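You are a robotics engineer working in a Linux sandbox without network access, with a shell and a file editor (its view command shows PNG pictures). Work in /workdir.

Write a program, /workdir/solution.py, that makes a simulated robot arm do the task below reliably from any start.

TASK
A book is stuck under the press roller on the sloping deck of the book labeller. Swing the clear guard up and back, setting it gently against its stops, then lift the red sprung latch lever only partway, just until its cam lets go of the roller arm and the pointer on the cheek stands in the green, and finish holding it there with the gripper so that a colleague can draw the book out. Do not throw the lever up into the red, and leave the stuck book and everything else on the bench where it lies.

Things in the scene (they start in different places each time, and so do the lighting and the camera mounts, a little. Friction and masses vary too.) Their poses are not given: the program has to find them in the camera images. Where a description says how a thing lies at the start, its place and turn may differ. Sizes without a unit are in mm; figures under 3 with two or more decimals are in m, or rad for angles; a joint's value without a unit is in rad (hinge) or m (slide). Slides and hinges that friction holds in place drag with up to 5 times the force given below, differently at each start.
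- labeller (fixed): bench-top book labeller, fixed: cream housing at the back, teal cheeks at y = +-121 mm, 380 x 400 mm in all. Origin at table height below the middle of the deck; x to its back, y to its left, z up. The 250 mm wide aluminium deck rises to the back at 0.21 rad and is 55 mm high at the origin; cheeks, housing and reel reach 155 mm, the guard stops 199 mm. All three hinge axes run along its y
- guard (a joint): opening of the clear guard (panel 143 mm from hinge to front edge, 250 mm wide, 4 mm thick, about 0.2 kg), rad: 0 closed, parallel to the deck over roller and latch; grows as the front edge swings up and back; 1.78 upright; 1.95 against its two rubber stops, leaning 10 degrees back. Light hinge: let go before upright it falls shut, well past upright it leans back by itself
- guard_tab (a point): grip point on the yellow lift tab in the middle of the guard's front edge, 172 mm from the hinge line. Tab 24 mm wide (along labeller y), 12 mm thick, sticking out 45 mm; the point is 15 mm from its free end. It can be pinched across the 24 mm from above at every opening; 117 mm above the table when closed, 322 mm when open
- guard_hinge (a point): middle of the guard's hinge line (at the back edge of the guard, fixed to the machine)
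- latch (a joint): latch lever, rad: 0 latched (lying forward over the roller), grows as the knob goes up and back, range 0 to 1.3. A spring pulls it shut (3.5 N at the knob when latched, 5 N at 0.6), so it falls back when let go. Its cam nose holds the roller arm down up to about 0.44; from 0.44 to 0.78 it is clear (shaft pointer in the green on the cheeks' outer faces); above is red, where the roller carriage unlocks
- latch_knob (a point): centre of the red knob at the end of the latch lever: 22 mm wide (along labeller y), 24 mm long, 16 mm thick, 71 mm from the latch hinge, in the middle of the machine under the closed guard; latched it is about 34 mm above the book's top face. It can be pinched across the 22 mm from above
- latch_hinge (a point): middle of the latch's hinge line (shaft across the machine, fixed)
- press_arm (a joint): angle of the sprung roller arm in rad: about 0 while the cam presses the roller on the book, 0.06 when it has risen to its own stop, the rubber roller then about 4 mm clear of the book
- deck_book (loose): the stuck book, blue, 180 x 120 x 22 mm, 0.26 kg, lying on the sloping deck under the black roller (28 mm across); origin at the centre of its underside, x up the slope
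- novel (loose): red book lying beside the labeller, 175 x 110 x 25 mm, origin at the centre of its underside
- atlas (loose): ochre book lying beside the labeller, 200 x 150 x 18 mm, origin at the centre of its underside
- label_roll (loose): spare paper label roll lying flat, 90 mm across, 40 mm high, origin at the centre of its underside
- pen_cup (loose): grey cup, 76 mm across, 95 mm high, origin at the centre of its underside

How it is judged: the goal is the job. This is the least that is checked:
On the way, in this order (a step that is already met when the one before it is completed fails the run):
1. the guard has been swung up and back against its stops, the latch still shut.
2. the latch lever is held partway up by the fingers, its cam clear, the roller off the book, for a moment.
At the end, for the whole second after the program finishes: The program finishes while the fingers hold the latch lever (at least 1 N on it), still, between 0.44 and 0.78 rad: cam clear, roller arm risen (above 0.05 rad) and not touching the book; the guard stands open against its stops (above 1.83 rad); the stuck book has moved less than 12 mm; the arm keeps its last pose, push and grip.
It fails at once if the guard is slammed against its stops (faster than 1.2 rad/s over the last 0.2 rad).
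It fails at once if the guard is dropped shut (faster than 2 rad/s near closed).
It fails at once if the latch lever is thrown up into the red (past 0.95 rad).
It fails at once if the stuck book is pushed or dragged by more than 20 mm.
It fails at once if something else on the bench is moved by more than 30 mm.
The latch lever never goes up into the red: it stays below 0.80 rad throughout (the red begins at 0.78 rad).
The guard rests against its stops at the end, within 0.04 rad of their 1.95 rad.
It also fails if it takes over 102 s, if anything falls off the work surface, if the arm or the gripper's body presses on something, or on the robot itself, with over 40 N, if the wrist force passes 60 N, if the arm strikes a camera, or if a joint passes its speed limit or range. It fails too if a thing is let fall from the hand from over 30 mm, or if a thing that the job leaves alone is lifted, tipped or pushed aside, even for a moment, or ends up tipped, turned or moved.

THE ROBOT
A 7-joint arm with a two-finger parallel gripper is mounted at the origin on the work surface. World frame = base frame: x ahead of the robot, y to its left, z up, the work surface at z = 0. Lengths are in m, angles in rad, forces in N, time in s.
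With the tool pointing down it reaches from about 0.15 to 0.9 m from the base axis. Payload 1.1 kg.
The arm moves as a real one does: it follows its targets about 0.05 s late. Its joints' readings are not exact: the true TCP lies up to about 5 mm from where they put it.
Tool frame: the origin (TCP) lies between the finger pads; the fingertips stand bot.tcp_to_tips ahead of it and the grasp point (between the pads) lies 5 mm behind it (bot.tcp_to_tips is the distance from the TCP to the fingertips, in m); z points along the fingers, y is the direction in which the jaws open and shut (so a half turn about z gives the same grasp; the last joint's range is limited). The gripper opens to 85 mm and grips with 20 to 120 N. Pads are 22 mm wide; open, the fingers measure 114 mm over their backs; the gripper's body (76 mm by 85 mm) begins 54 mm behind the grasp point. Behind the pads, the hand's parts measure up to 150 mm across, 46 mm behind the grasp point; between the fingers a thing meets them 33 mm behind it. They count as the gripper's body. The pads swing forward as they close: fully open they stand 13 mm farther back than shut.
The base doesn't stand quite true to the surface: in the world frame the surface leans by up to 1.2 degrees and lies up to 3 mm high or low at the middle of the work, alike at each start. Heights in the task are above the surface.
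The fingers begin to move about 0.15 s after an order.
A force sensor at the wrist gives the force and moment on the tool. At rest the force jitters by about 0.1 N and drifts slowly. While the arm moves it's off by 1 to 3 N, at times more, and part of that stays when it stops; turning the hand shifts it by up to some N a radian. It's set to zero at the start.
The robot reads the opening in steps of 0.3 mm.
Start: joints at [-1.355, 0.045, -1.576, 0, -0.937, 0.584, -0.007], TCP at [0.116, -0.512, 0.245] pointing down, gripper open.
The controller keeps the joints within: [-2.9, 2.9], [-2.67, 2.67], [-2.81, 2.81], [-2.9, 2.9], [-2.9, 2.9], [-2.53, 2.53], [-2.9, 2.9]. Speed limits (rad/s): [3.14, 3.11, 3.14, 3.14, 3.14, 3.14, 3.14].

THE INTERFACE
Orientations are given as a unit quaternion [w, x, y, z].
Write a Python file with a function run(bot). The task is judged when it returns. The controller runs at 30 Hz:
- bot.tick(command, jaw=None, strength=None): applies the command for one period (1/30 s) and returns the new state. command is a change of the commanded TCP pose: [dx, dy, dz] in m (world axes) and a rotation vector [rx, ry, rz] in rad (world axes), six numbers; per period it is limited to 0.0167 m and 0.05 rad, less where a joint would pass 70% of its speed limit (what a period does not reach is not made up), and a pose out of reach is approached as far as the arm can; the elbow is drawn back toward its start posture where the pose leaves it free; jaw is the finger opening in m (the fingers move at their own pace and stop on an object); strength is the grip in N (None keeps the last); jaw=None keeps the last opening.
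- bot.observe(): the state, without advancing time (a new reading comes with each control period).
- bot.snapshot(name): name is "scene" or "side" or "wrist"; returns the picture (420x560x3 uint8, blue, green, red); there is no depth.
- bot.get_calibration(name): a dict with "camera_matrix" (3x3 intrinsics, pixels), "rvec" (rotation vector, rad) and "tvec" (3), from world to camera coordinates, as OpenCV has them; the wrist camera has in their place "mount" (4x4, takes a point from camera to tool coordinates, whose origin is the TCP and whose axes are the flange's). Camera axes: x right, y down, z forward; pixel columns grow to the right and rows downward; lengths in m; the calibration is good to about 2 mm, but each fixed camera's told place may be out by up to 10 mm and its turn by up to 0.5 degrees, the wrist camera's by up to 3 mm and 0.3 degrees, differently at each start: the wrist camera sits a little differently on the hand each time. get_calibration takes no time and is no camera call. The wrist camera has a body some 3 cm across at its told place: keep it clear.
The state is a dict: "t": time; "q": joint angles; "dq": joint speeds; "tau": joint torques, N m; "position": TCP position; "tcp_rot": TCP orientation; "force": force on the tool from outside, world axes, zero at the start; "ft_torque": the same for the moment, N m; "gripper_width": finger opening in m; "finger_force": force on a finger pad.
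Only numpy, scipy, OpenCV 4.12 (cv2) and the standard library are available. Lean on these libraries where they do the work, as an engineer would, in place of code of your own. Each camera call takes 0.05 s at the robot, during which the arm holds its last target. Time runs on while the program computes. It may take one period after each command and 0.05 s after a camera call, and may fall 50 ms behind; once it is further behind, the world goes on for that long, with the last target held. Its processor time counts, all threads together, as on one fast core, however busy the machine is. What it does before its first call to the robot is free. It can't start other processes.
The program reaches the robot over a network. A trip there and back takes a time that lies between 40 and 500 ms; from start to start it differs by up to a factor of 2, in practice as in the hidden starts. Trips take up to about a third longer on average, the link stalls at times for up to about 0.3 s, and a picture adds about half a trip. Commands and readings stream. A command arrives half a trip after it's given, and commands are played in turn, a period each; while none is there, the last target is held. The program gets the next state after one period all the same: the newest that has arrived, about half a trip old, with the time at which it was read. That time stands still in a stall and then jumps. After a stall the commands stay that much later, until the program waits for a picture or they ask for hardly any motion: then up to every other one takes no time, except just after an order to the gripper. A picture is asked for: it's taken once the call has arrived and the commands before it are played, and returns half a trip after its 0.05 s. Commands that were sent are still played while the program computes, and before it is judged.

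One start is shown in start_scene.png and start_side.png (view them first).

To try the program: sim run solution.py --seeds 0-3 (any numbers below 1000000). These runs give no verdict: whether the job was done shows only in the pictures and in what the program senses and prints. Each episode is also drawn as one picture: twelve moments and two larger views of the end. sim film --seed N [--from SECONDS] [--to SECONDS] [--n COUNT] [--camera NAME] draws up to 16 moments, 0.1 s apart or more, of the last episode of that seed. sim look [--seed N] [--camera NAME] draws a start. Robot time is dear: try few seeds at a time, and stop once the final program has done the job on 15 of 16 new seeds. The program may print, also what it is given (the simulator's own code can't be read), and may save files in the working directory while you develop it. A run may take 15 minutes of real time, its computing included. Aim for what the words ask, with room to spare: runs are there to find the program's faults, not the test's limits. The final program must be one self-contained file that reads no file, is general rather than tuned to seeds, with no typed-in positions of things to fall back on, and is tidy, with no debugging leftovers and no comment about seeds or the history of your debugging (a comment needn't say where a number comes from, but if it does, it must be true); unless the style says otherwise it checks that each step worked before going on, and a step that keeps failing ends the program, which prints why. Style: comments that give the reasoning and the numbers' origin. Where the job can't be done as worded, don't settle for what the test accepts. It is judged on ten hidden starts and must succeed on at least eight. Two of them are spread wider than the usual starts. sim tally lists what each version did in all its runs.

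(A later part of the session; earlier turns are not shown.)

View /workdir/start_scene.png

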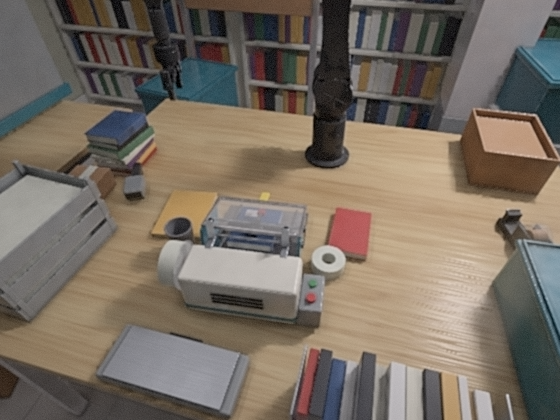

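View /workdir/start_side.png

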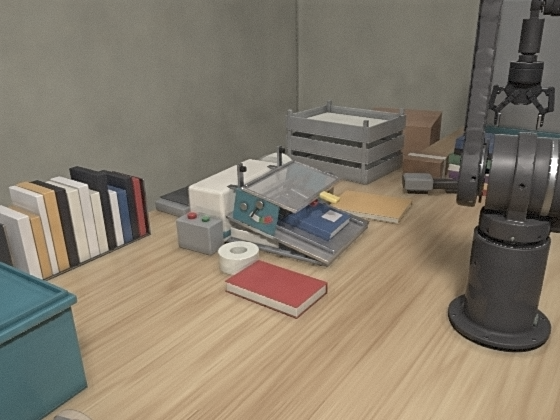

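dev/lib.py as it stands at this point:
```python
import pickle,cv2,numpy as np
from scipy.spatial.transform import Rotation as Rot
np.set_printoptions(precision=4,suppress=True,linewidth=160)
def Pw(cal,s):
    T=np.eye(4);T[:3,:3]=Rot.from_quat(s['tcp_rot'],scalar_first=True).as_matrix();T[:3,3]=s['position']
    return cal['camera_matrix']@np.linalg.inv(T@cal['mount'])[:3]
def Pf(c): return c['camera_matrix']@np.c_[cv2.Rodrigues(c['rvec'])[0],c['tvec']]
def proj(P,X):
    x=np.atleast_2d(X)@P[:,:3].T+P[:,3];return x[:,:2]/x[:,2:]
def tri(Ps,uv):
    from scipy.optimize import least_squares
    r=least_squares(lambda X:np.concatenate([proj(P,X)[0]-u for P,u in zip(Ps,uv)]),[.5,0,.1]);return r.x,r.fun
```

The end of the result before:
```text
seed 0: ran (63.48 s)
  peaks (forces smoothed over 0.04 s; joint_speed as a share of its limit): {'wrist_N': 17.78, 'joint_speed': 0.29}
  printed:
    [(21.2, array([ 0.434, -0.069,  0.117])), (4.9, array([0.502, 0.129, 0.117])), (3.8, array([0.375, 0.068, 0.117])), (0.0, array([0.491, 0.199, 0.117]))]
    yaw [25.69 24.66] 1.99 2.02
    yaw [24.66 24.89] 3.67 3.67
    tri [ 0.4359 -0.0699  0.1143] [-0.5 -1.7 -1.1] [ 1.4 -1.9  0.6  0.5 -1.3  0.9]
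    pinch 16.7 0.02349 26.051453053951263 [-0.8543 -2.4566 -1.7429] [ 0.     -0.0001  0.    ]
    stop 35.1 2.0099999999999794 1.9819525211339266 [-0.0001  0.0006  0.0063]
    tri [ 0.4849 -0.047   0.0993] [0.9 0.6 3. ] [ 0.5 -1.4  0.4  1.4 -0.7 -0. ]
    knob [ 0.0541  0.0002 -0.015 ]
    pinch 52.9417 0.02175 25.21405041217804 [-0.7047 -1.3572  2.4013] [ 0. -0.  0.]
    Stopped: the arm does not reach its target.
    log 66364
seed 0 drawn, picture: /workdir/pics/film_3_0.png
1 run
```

```bash
cd /workdir; python3 -c "import matplotlib" ; cat > dev/show.py <<'E'
from lib import *
import sys
L=pickle.load(open(f'dev/log_{sys.argv[1]}.pkl','rb'))
ims=[s[1] for s in L['snaps'][1:]]
while len(ims)%4: ims.append(ims[0]*0)
cv2.imwrite('m.png',np.vstack([np.hstack(ims[i:i+4]) for i in range(0,len(ims),4)]))
if len(sys.argv)>2:
    yaw=np.radians(float(sys.argv[2]));A=Rot.from_euler('z',yaw).as_matrix()
    p=L['ticks'][0][2]['position'].copy()
    for i,(c,j,s) in enumerate(L['ticks']):
        p=p+c[:3]
        if any(float(a)<s['t']<float(b) for a,b in zip(sys.argv[3::2],sys.argv[4::2])) and i%8==0: print('%.2f'%s['t'],(p@A*1000).round(1),((s['position']-p)@A*1000).round(1),(s['force']@A).round(1),(s['ft_torque']@A).round(2),'%.1f %.1f %.3f'%(s['gripper_width']*1000,s['finger_force'],np.abs(s['dq']).max()))
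E
python3 dev/show.py 66364 24.89 12 39 49 64
```

View /workdir/pics/film_3_0.png

View /workdir/m.png

```text
12.08 [ 366.  -246.9  145.4] [-0.5 -0.1  3.8] [-1.3 -0.3  0.1] [-0.    0.05  0.  ] 49.9 0.0 0.001
12.38 [ 366.  -246.9  132.2] [-0.2 -0.3 17. ] [-1.3  0.  -0.3] [-0.    0.04  0.01] 49.9 0.0 0.019
12.64 [ 366.  -246.9  117.4] [ 1.2 -1.3 24. ] [-1.4  0.   0.4] [0.   0.05 0.01] 49.9 0.0 0.082
12.87 [ 366.  -246.9  109.4] [-0.1 -0.5 17.6] [-1.6 -0.3  0.1] [-0.01  0.05  0.01] 49.9 0.0 0.063
13.12 [ 366.  -246.9  109.3] [-0.3 -0.4  5. ] [-1.4 -0.2  0.3] [-0.01  0.04  0.  ] 49.9 0.0 0.048
13.43 [ 366.  -246.9  109.3] [-0.3 -0.4  0.4] [-1.6 -0.1  0.2] [-0.01  0.06  0.01] 49.9 0.0 0.005
13.69 [ 366.  -246.9  109.3] [-0.3 -0.4  0.4] [-1.2 -0.1  0.3] [-0.01  0.05  0.  ] 49.9 0.0 0.004
13.94 [ 366.  -246.9  109.3] [-0.2 -0.5  0.4] [-1.6 -0.1  0.1] [-0.    0.05  0.01] 49.9 0.0 0.002
14.24 [ 366.  -246.9  109.3] [-0.2 -0.5  0.4] [-1.4 -0.2  0.1] [-0.01  0.04  0.02] 46.4 0.0 0.004
14.50 [ 366.  -246.9  109.3] [-0.2 -0.6  0.5] [-2.8 -1.2  4.8] [-0.1   0.29 -0.13] 23.5 26.9 0.001
14.75 [ 366.  -246.9  109.3] [-0.2 -0.6  0.5] [-3.  -1.4  4.9] [-0.09  0.29 -0.13] 23.5 26.9 0.002
15.03 [ 366.  -246.9  109.3] [-0.2 -0.6  0.5] [-2.9 -1.4  5. ] [-0.09  0.29 -0.13] 23.5 26.9 0.002
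15.28 [ 366.  -246.9  109.3] [-0.2 -0.6  0.5] [-2.7 -1.4  4.9] [-0.09  0.28 -0.13] 23.5 26.9 0.004
15.57 [ 366.  -246.9  109.3] [-0.2 -0.6  0.5] [-2.6 -1.4  4. ] [-0.11  0.27 -0.14] 23.5 26.8 0.002
15.84 [ 366.  -246.9  109.3] [-0.2 -0.6  0.5] [-2.4 -1.5  3.5] [-0.14  0.24 -0.13] 23.5 26.7 0.004
16.03 [ 366.  -246.9  109.3] [-0.2 -0.6  0.5] [-2.1 -2.1 -0. ] [-0.2   0.17 -0.12] 23.5 26.3 0.003
16.36 [ 366.  -246.9  109.3] [-0.2 -0.6  0.6] [-2.1 -2.2 -1.4] [-0.25  0.22 -0.13] 23.5 26.1 0.002
16.62 [ 366.  -246.9  109.3] [-0.2 -0.6  0.7] [-2.2 -2.7 -1.5] [-0.32  0.21 -0.14] 23.5 26.1 0.002
16.84 [ 366.  -247.   109.5] [-0.2 -0.5  0.5] [-2.2 -2.6 -1.7] [-0.29  0.24 -0.14] 23.5 26.0 0.004
17.13 [ 365.8 -247.   110.5] [ 0.  -0.5 -0.4] [-1.9 -2.9 -1.4] [-0.35  0.17 -0.15] 23.5 26.1 0.003
17.44 [ 365.4 -247.1  112.3] [ 0.3 -0.4 -1.9] [-2.5 -4.2 -2.1] [-0.56  0.3  -0.15] 23.5 26.0 0.006
17.65 [ 364.9 -247.2  114.9] [ 0.7 -0.3 -3.8] [-3.7 -6.4 -3.2] [-0.91  0.61 -0.16] 23.5 26.0 0.008
17.93 [ 364.2 -247.4  118.3] [ 1.1  0.  -5.8] [-3.9 -8.4 -3.5] [-1.25  0.81 -0.19] 23.5 25.9 0.015
18.24 [ 363.6 -247.7  122.5] [ 1.3  0.2 -7.9] [-0.6 -8.5 -3.7] [-1.19  0.27 -0.17] 23.5 26.1 0.013
18.51 [ 363.  -248.   127.3] [ 1.2  0.4 -9.3] [ 0.3 -6.5 -3.1] [-0.93  0.13 -0.15] 23.5 26.0 0.022
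18.77 [ 362.5 -248.1  132.8] [  1.    0.6 -10.6] [ 0.6 -5.5 -3.2] [-0.76  0.08 -0.15] 23.5 26.0 0.024
19.00 [ 362.2 -248.3  138.9] [  0.8   0.7 -12.6] [ 0.4 -5.3 -3.3] [-0.65  0.06 -0.13] 23.5 25.9 0.027
19.31 [ 362.2 -248.4  145.7] [  0.1   0.7 -11.5] [ 0.7 -3.1 -3.3] [-0.45  0.02 -0.1 ] 23.5 25.6 0.039
19.53 [ 362.4 -248.4  152.9] [ -0.5   0.7 -12.8] [ 1.  -1.  -3.5] [-0.08 -0.01 -0.07] 23.5 25.5 0.034
19.83 [ 362.9 -248.4  160.6] [ -1.2   0.6 -12.6] [ 0.4  1.  -3.7] [ 0.28  0.08 -0.06] 23.5 25.5 0.037
20.10 [ 363.9 -248.4  168.7] [ -2.1   0.5 -13.3] [ 0.2  2.8 -3.5] [ 0.63  0.15 -0.06] 23.5 25.4 0.042
20.38 [ 365.3 -248.3  177.2] [ -3.    0.3 -13.7] [ 1.2  5.5 -3.6] [ 1.08 -0.02 -0.05] 23.5 25.4 0.044
20.62 [ 367.3 -248.1  185.9] [ -4.2   0.  -15.1] [ 2.3  7.  -4.2] [ 1.3  -0.16  0.01] 23.5 25.4 0.052
20.85 [ 369.9 -247.8  194.8] [ -5.6  -0.2 -16.6] [ 0.6  5.4 -3.5] [1.07 0.05 0.01] 23.5 25.3 0.055
21.17 [ 372.9 -247.7  203.9] [ -6.5  -0.2 -15.2] [-4.   1.8 -2.7] [0.44 0.89 0.03] 23.5 25.5 0.067
21.43 [ 376.5 -247.7  213. ] [ -7.6  -0.3 -15.2] [-6.9  1.1 -2.1] [0.29 1.38 0.02] 23.5 25.6 0.070
21.69 [ 380.6 -247.7  222.1] [ -8.7  -0.3 -15.4] [-7.3  1.1 -1.4] [0.25 1.47 0.05] 23.5 25.7 0.076
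21.96 [ 385.3 -247.7  231.1] [ -9.5  -0.4 -14.5] [-5.9  2.1 -1.8] [0.44 1.29 0.06] 23.5 25.8 0.079
22.15 [ 390.7 -247.7  239.9] [-11.5  -0.5 -15.7] [-5.   3.3 -2.4] [0.7  1.06 0.1 ] 23.5 25.9 0.081
22.48 [ 396.6 -247.6  248.4] [-11.4  -0.6 -12.9] [-5.9  3.4 -0.6] [0.76 1.26 0.11] 23.5 26.2 0.034
22.76 [ 403.1 -247.5  256.5] [-14.2  -0.6 -14.9] [-6.1  2.7 -0.9] [0.58 1.25 0.14] 23.5 26.2 0.096
23.02 [ 410.  -247.5  264.3] [-15.4  -0.6 -14.2] [-6.5  2.  -0.3] [0.48 1.33 0.16] 23.5 26.4 0.091
23.27 [ 417.4 -247.5  271.6] [-16.8  -0.7 -13.7] [-6.7  1.6 -0.4] [0.45 1.38 0.18] 23.5 26.5 0.094
23.57 [ 425.1 -247.5  278.4] [-16.8  -0.7 -11.5] [-6.3  1.1  0.1] [0.44 1.42 0.21] 23.5 26.7 0.097
23.81 [ 433.  -247.5  284.6] [-18.2  -0.6 -11. ] [-6.4  1.2  0.5] [0.43 1.43 0.21] 23.5 26.9 0.098
24.06 [ 441.3 -247.5  290.3] [-19.3  -0.6 -10.1] [-6.3  0.7 -0. ] [0.34 1.38 0.23] 23.5 27.0 0.096
24.38 [ 449.6 -247.5  295.4] [-18.7  -0.5  -7.8] [-6.6 -1.   1.1] [0.04 1.39 0.24] 23.5 27.2 0.096
24.62 [ 458.  -247.5  299.9] [-21.4  -0.5  -8. ] [-6.  -1.5  1.2] [-0.    1.34  0.25] 23.5 27.3 0.101
24.91 [ 466.4 -247.5  303.8] [-20.9  -0.5  -6.1] [-7.1 -0.8  2.7] [0.07 1.49 0.26] 23.5 27.6 0.096
25.12 [ 474.6 -247.5  307.2] [-22.6  -0.4  -5.6] [-7.3 -1.1  3.1] [0.13 1.48 0.25] 23.5 27.8 0.095
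25.43 [ 482.6 -247.5  310.1] [-20.7  -0.4  -3.3] [-7.1 -0.3  4.3] [0.23 1.54 0.25] 23.5 28.0 0.090
25.68 [ 490.4 -247.5  312.5] [-21.   -0.4  -2.3] [-7.1  0.1  5. ] [0.32 1.5  0.24] 23.5 28.2 0.085
25.95 [ 497.8 -247.5  314.4] [-20.   -0.3  -0.9] [-6.7  0.5  5.6] [0.44 1.48 0.23] 23.5 28.4 0.080
26.22 [ 504.8 -247.5  316. ] [-19.   -0.3   0.2] [-6.8  1.3  5.5] [0.52 1.42 0.23] 23.5 28.6 0.075
26.51 [ 511.4 -247.5  317.2] [-17.2  -0.2   1.5] [-6.1  1.6  6.2] [0.65 1.39 0.23] 23.5 28.7 0.069
26.77 [ 517.4 -247.5  318. ] [-16.3  -0.2   2.3] [-6.   1.6  6.2] [0.72 1.37 0.22] 23.5 28.9 0.070
26.92 [ 522.8 -247.4  318.7] [-17.8  -0.2   2.5] [-5.7  2.3  6.3] [0.79 1.32 0.22] 23.5 28.9 0.062
27.30 [ 527.6 -247.4  319.1] [-13.4  -0.2   3.6] [-5.   2.5  6.1] [0.89 1.24 0.2 ] 23.5 29.0 0.055
27.57 [ 531.7 -247.3  319.4] [-11.7  -0.2   4.1] [-5.   3.2  6.5] [0.93 1.19 0.19] 23.5 29.1 0.047
27.83 [ 535.  -247.2  319.6] [-10.2  -0.2   4.4] [-5.2  3.4  6.2] [0.95 1.18 0.18] 23.5 29.1 0.047
28.07 [ 537.6 -247.2  319.7] [-8.8 -0.3  4.5] [-4.9  3.   6.6] [0.95 1.17 0.18] 23.5 29.2 0.034
28.36 [ 539.4 -247.1  319.9] [-6.6 -0.3  4.6] [-4.6  2.8  5.8] [0.93 1.1  0.16] 23.5 29.1 0.026
28.42 [ 540.3 -247.   320. ] [-6.8 -0.4  4.5] [-5.1  2.9  5.8] [0.9  1.1  0.18] 23.5 29.1 0.026
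28.90 [ 541.1 -247.   320.1] [-3.3 -0.4  4.5] [-4.5  2.1  5.2] [0.85 1.11 0.18] 23.5 29.1 0.013
29.18 [ 542.5 -246.9  320.2] [-3.3 -0.4  4.5] [-4.5  2.1  6. ] [0.87 1.1  0.19] 23.5 29.2 0.008
29.44 [ 543.8 -246.9  320.3] [-3.7 -0.4  4.4] [-4.5  2.   5.3] [0.8  1.12 0.17] 23.5 29.2 0.013
29.71 [ 545.2 -246.9  320.3] [-3.6 -0.4  4.4] [-4.   1.9  4.8] [0.78 1.   0.17] 23.5 29.2 0.012
29.98 [ 546.6 -246.8  320.3] [-3.5 -0.5  4.3] [-3.9  2.7  5.5] [0.87 1.03 0.19] 23.5 29.2 0.012
30.15 [ 548.  -246.8  320.4] [-4.  -0.5  4.3] [-4.6  1.8  5.4] [0.79 1.04 0.18] 23.5 29.2 0.012
30.51 [ 549.4 -246.8  320.4] [-3.4 -0.5  4.2] [-4.   2.3  5.5] [0.89 0.99 0.16] 23.5 29.3 0.011
30.76 [ 550.8 -246.7  320.4] [-3.6 -0.5  4.1] [-4.2  1.9  5.5] [0.77 1.   0.17] 23.5 29.3 0.014
31.00 [ 552.1 -246.7  320.4] [-3.8 -0.5  4.1] [-4.   2.   5.4] [0.85 1.   0.17] 23.5 29.3 0.011
31.28 [ 553.5 -246.7  320.4] [-3.6 -0.5  4. ] [-3.9  1.9  5.2] [0.78 0.99 0.16] 23.5 29.2 0.038
31.57 [ 554.9 -246.7  320.4] [-3.3 -0.6  4. ] [-4.1  2.2  6.1] [0.91 1.   0.16] 23.5 29.3 0.012
31.82 [ 556.3 -246.6  320.3] [-3.5 -0.6  3.9] [-3.5  2.1  5.9] [0.85 1.   0.16] 23.5 29.3 0.014
32.09 [ 557.7 -246.6  320.3] [-3.4 -0.6  3.8] [-3.6  1.9  5.1] [0.84 0.98 0.16] 23.5 29.3 0.011
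32.36 [ 559.1 -246.6  320.2] [-3.4 -0.6  3.8] [-3.5  1.9  4.9] [0.82 0.95 0.15] 23.5 29.3 0.013
32.56 [ 560.4 -246.5  320.2] [-3.7 -0.6  3.8] [-3.6  2.   5.5] [0.82 0.99 0.15] 23.5 29.3 0.013
32.88 [ 561.8 -246.5  320.1] [-3.5 -0.6  3.7] [-3.8  1.6  5. ] [0.75 0.96 0.16] 23.5 29.3 0.010
33.14 [ 563.2 -246.5  320. ] [-3.3 -0.6  3.6] [-3.5  2.1  5.8] [0.86 0.98 0.15] 23.5 29.4 0.014
33.44 [ 564.6 -246.4  319.9] [-3.2 -0.7  3.5] [-3.5  1.8  5.8] [0.77 1.   0.15] 23.5 29.3 0.011
33.71 [ 566.  -246.4  319.8] [-3.2 -0.7  3.5] [-3.6  1.6  5.4] [0.76 0.97 0.14] 23.5 29.3 0.012
33.98 [ 567.3 -246.4  319.6] [-3.  -0.6  3.4] [-3.5  1.8  5.8] [0.85 0.91 0.13] 23.5 29.4 0.011
34.23 [ 568.7 -246.4  319.5] [-3.1 -0.7  3.4] [-3.2  2.   5.4] [0.85 0.87 0.13] 23.5 29.4 0.014
34.39 [ 570.1 -246.4  319.3] [-3.6 -0.7  3.4] [-3.5  1.9  5.6] [0.83 0.89 0.13] 23.5 29.3 0.012
34.77 [ 571.5 -246.3  319.2] [-3.1 -0.7  3.3] [-3.   1.7  5.3] [0.76 0.9  0.12] 23.5 29.3 0.015
35.03 [ 572.8 -246.3  319. ] [-3.9 -0.7  3.3] [-6.8  0.6  7.2] [0.47 1.5  0.11] 23.5 29.4 0.012
35.31 [ 572.7 -246.3  319.2] [-3.7 -0.7  3.1] [-11.6  -0.4   9.4] [0.13 2.19 0.09] 23.5 29.5 0.015
35.58 [ 570.9 -246.3  319.9] [-1.9 -0.7  2.4] [-15.   -0.4  11. ] [0.1  2.75 0.09] 23.5 29.6 0.014
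35.80 [ 568.9 -246.3  320.5] [ 0.1 -0.7  1.8] [-15.3  -0.4  10.6] [0.11 2.77 0.08] 23.5 29.5 0.003
36.10 [ 567.8 -246.3  321. ] [ 1.2 -0.7  1.3] [-14.8  -0.7   8.3] [0.06 2.69 0.09] 23.5 29.3 0.005
36.38 [ 567.8 -246.3  321. ] [ 1.1 -0.6  1.3] [-7.2 -3.9  3.1] [-0.39  1.42  0.07] 23.5 28.6 0.012
36.62 [ 567.8 -246.3  321. ] [ 1.1 -0.6  1.3] [-5.8 -4.4  1.4] [-0.44  1.15  0.06] 23.5 28.5 0.005
36.91 [ 567.8 -246.3  321. ] [ 2.4 -1.   1.3] [-0.8 -0.1 -0.1] [ 0.    0.03 -0.  ] 40.6 0.0 0.022
37.14 [ 567.8 -246.3  332.8] [  1.   -0.1 -10.9] [-1.2 -0.2  0.3] [-0.01  0.04  0.01] 49.9 0.0 0.011
37.43 [ 567.8 -246.3  362.5] [  0.5  -0.5 -40.4] [-1.1 -0.5  0.2] [-0.01  0.05  0.01] 49.9 0.0 0.004
37.67 [ 567.8 -246.3  371. ] [  0.3  -0.5 -29. ] [-1.3 -0.5  0.1] [-0.01  0.06  0.02] 49.9 0.0 0.263
37.96 [ 567.8 -246.3  371. ] [ 0.8 -0.8  0. ] [-0.6 -0.6 -0.2] [-0.01  0.02  0.01] 49.9 0.0 0.054
49.23 [ 420.1 -246.7   94.3] [-0.3 -0.4  9.7] [-1.3  0.4  0.1] [0.01 0.04 0.02] 49.9 0.0 0.053
49.49 [ 420.1 -246.7   94.3] [-0.4 -0.3  0.7] [-1.3 -0.3  0.1] [-0.01  0.05  0.  ] 49.9 0.0 0.019
49.77 [ 420.1 -246.7   94.3] [-0.3 -0.4  0.4] [-1.5 -0.3  0.1] [-0.01  0.05  0.01] 49.9 0.0 0.002
50.03 [ 420.1 -246.7   94.3] [-0.3 -0.4  0.4] [-1.4 -0.3 -0. ] [-0.01  0.05  0.01] 49.9 0.0 0.003
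50.28 [ 420.1 -246.7   94.3] [-0.4 -0.4  0.4] [-1.1 -0.3  0.1] [-0.01  0.04  0.01] 49.9 0.0 0.003
50.53 [ 420.1 -246.7   94.3] [-0.3 -0.4  0.4] [-1.2 -0.1 -0.3] [-0.    0.03  0.01] 38.0 0.0 0.002
50.73 [ 420.1 -246.7   94.3] [-0.3 -0.4  0.4] [-2.  -1.3  2.5] [-0.03  0.14 -0.13] 21.8 25.2 0.002
51.09 [ 420.1 -246.7   94.3] [-0.3 -0.4  0.4] [-1.7 -1.5  2.2] [-0.03  0.14 -0.12] 21.8 25.2 0.003
51.29 [ 420.1 -246.7   94.3] [-0.3 -0.4  0.4] [-1.8 -1.3  2.7] [-0.03  0.13 -0.13] 21.8 25.2 0.003
51.60 [ 420.1 -246.7   94.3] [-0.3 -0.4  0.4] [-1.8 -1.4  2.4] [-0.03  0.13 -0.12] 21.8 25.2 0.005
51.86 [ 420.1 -246.7   94.3] [-0.3 -0.4  0.4] [-1.8 -1.5  2.5] [-0.03  0.13 -0.13] 21.8 25.2 0.002
52.16 [ 420.1 -246.7   94.3] [-0.3 -0.4  0.4] [-1.8 -1.5  2.4] [-0.02  0.14 -0.12] 21.8 25.2 0.002
52.41 [ 420.1 -246.7   94.3] [-0.3 -0.4  0.4] [-1.7 -1.3  2.7] [-0.02  0.14 -0.12] 21.8 25.2 0.002
52.67 [ 420.1 -246.7   94.3] [-0.3 -0.4  0.4] [-1.7 -1.6  2.3] [-0.02  0.14 -0.13] 21.8 25.2 0.004
53.61 [ 420.1 -246.7   94.3] [-0.3 -0.4  0.4] [-1.8 -1.4  2.6] [-0.03  0.14 -0.13] 21.8 25.2 0.002
54.42 [ 420.  -246.7   94.7] [-0.2 -0.4 -0. ] [-1.9 -1.4  2.6] [-0.02  0.15 -0.12] 21.8 25.2 0.002
54.70 [ 419.7 -246.7   96.1] [ 0.  -0.4 -1.4] [-1.8 -1.6  2.4] [-0.03  0.13 -0.12] 21.8 25.2 0.003
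54.95 [ 419.4 -246.7   98.3] [ 0.4 -0.4 -3.6] [-1.9 -1.5  2.5] [-0.03  0.14 -0.13] 21.8 25.2 0.001
55.24 [ 419.  -246.7  101.3] [ 0.5 -0.3 -5.4] [-1.9 -5.1 -9.6] [-0.59  0.53 -0.12] 21.8 23.9 0.017
55.52 [ 418.6 -246.9  104.8] [ 0.1  0.1 -6.7] [ -2.4  -9.8 -10.2] [-1.29  0.67 -0.15] 21.8 24.3 0.015
55.77 [ 418.5 -247.3  108.7] [-0.5  0.5 -8. ] [ -3.1 -10.5 -10.4] [-1.5   0.73 -0.16] 21.8 24.6 0.021
56.02 [ 418.6 -247.6  112.9] [-1.3  0.8 -9.1] [ -3.7 -10.5 -10.4] [-1.46  0.87 -0.13] 21.8 24.1 0.023
56.27 [ 418.9 -248.   117.2] [-2.3  1.1 -9.8] [ -4.9 -10.  -10.5] [-1.43  1.   -0.14] 21.8 23.6 0.025
56.58 [ 419.5 -248.3  121.4] [-3.5  1.4 -9.4] [-5.8 -9.3 -9.7] [-1.33  1.21 -0.14] 21.8 23.2 0.025
56.84 [ 420.2 -248.6  125.4] [-4.5  1.7 -9.4] [-7.2 -9.  -9.7] [-1.29  1.4  -0.13] 21.8 22.8 0.025
57.07 [ 421.1 -248.9  129. ] [-5.4  1.9 -9.7] [-8.1 -7.8 -9.6] [-1.23  1.57 -0.13] 21.8 22.6 0.024
57.37 [ 421.9 -249.1  132. ] [-6.1  2.1 -8.6] [-8.9 -6.9 -9.4] [-0.98  1.61 -0.13] 21.8 22.3 0.021
57.65 [ 422.7 -249.3  134.5] [-6.6  2.1 -7.6] [-8.  -3.7 -9.2] [-0.5   1.5  -0.12] 21.8 22.0 0.020
57.91 [ 423.3 -249.3  136.1] [-6.9  2.  -6.7] [-6.9 -0.5 -9.1] [-0.01  1.3  -0.09] 21.8 21.9 0.016
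58.16 [ 423.6 -249.3  136.9] [-6.9  2.  -5.5] [-6.3  1.4 -9. ] [ 0.29  1.24 -0.07] 21.8 21.8 0.013
58.41 [ 423.6 -249.3  136.9] [-6.7  2.  -4.3] [-6.8  1.  -8.8] [ 0.23  1.33 -0.08] 21.8 21.8 0.010
58.71 [ 423.6 -249.3  136.9] [-6.6  2.  -3.8] [-7.2  1.  -9. ] [ 0.21  1.4  -0.08] 21.8 21.8 0.003
58.92 [ 423.6 -249.3  136.9] [-6.6  2.  -3.8] [-7.2  1.  -8.9] [ 0.22  1.39 -0.07] 21.8 21.8 0.004
59.20 [ 423.6 -249.3  136.9] [-6.6  2.  -3.8] [-7.1  1.1 -8.8] [ 0.22  1.4  -0.08] 21.8 21.8 0.003
59.52 [ 423.6 -249.3  136.9] [-6.6  2.  -3.8] [-7.   0.9 -9. ] [ 0.21  1.4  -0.07] 21.8 21.8 0.003
59.78 [ 423.6 -249.3  136.9] [-6.6  2.  -3.8] [-7.1  1.  -8.8] [ 0.21  1.39 -0.08] 21.8 21.8 0.004
60.04 [ 423.6 -249.3  136.9] [-6.6  2.  -3.8] [-7.1  1.1 -8.9] [ 0.21  1.39 -0.09] 21.8 21.8 0.002
60.30 [ 423.6 -249.3  136.9] [-6.6  2.  -3.8] [-7.2  1.2 -8.7] [ 0.21  1.39 -0.07] 21.8 21.8 0.004
60.56 [ 423.6 -249.3  136.9] [-6.6  2.  -3.8] [-7.4  0.9 -9. ] [ 0.2   1.4  -0.08] 21.8 21.8 0.004
60.83 [ 423.6 -249.3  136.9] [-6.6  2.  -3.8] [-7.4  0.9 -8.8] [ 0.2   1.39 -0.08] 21.8 21.8 0.005
61.10 [ 423.6 -249.3  136.9] [-6.6  2.  -3.7] [-6.6  0.8 -8.7] [ 0.17  1.31 -0.08] 21.8 21.8 0.002
Traceback (most recent call last):
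  File "<string>", line 1, in <module>
    import matplotlib
ModuleNotFoundError: No module named 'matplotlib'
```

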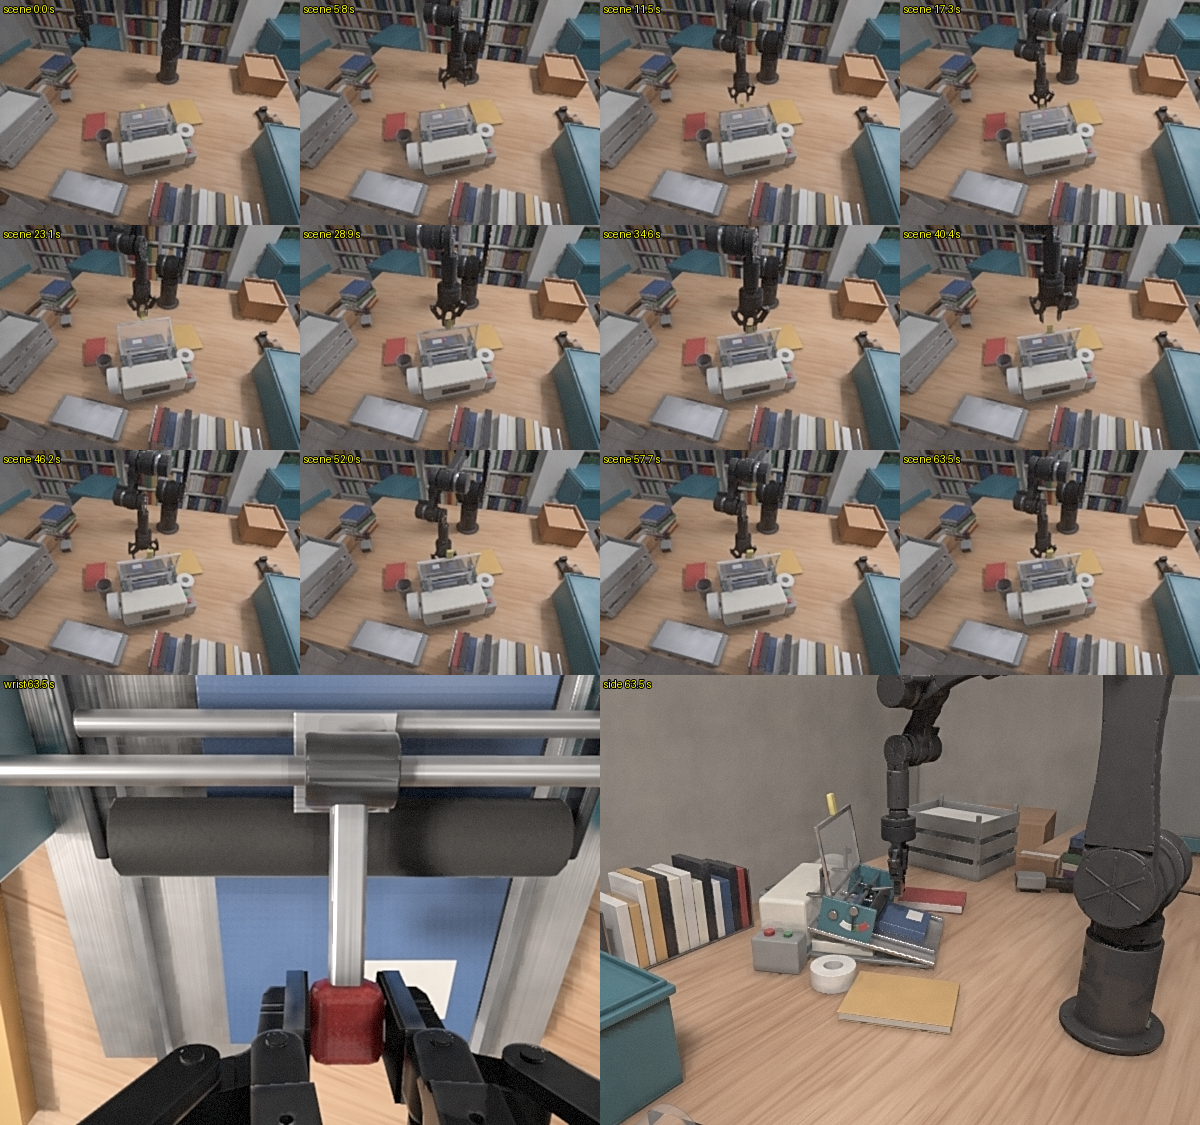

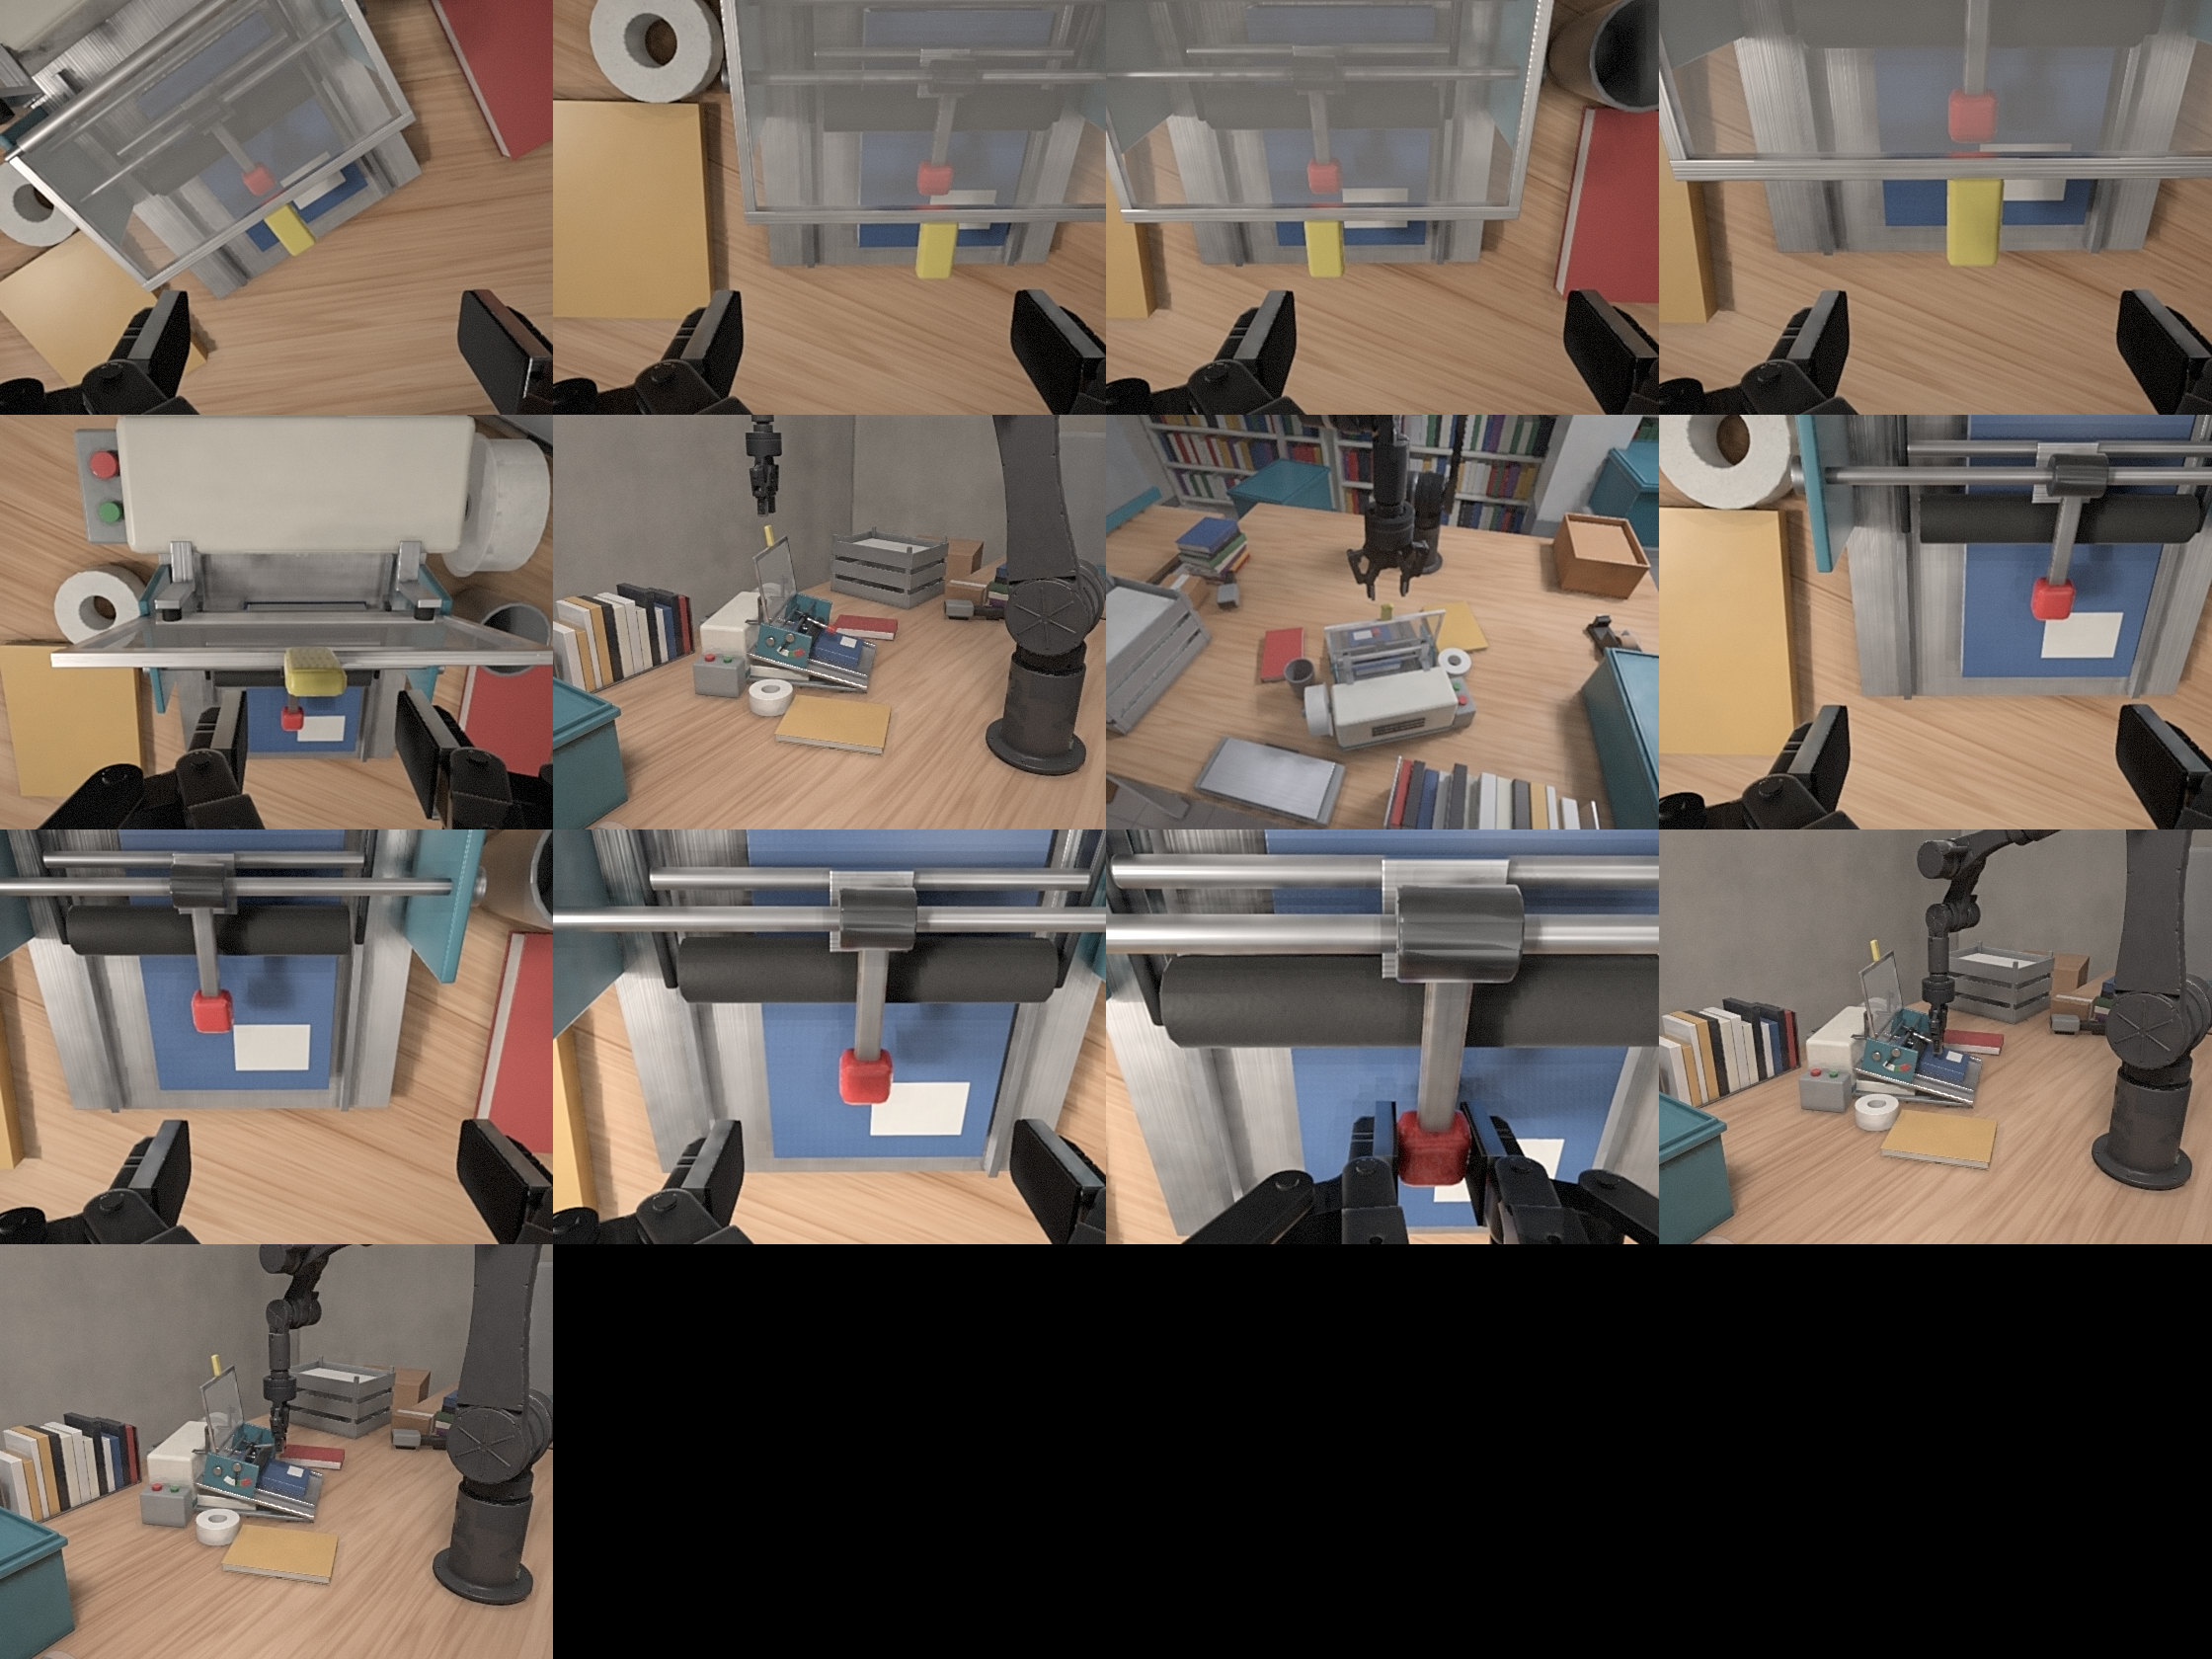

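```bash
cd /workdir; cat > dev/a4.py <<'E'
from lib import *
L=pickle.load(open('dev/log_66364.pkl','rb'))
S=L['snaps'];up=lambda i,k:cv2.resize(i,None,fx=k,fy=k,interpolation=cv2.INTER_CUBIC)
a=[up(S[8][1][0:230,330:490],3),up(S[9][1][0:230,120:280],3),up(S[10][1][50:280,250:410],3)]
b=np.hstack([up(S[i][1][200:260,195:275],9) for i in (12,13)])
cv2.imwrite('m.png',np.vstack([np.hstack(a),b]))
E
python3 dev/a4.py
```

View /workdir/m.png

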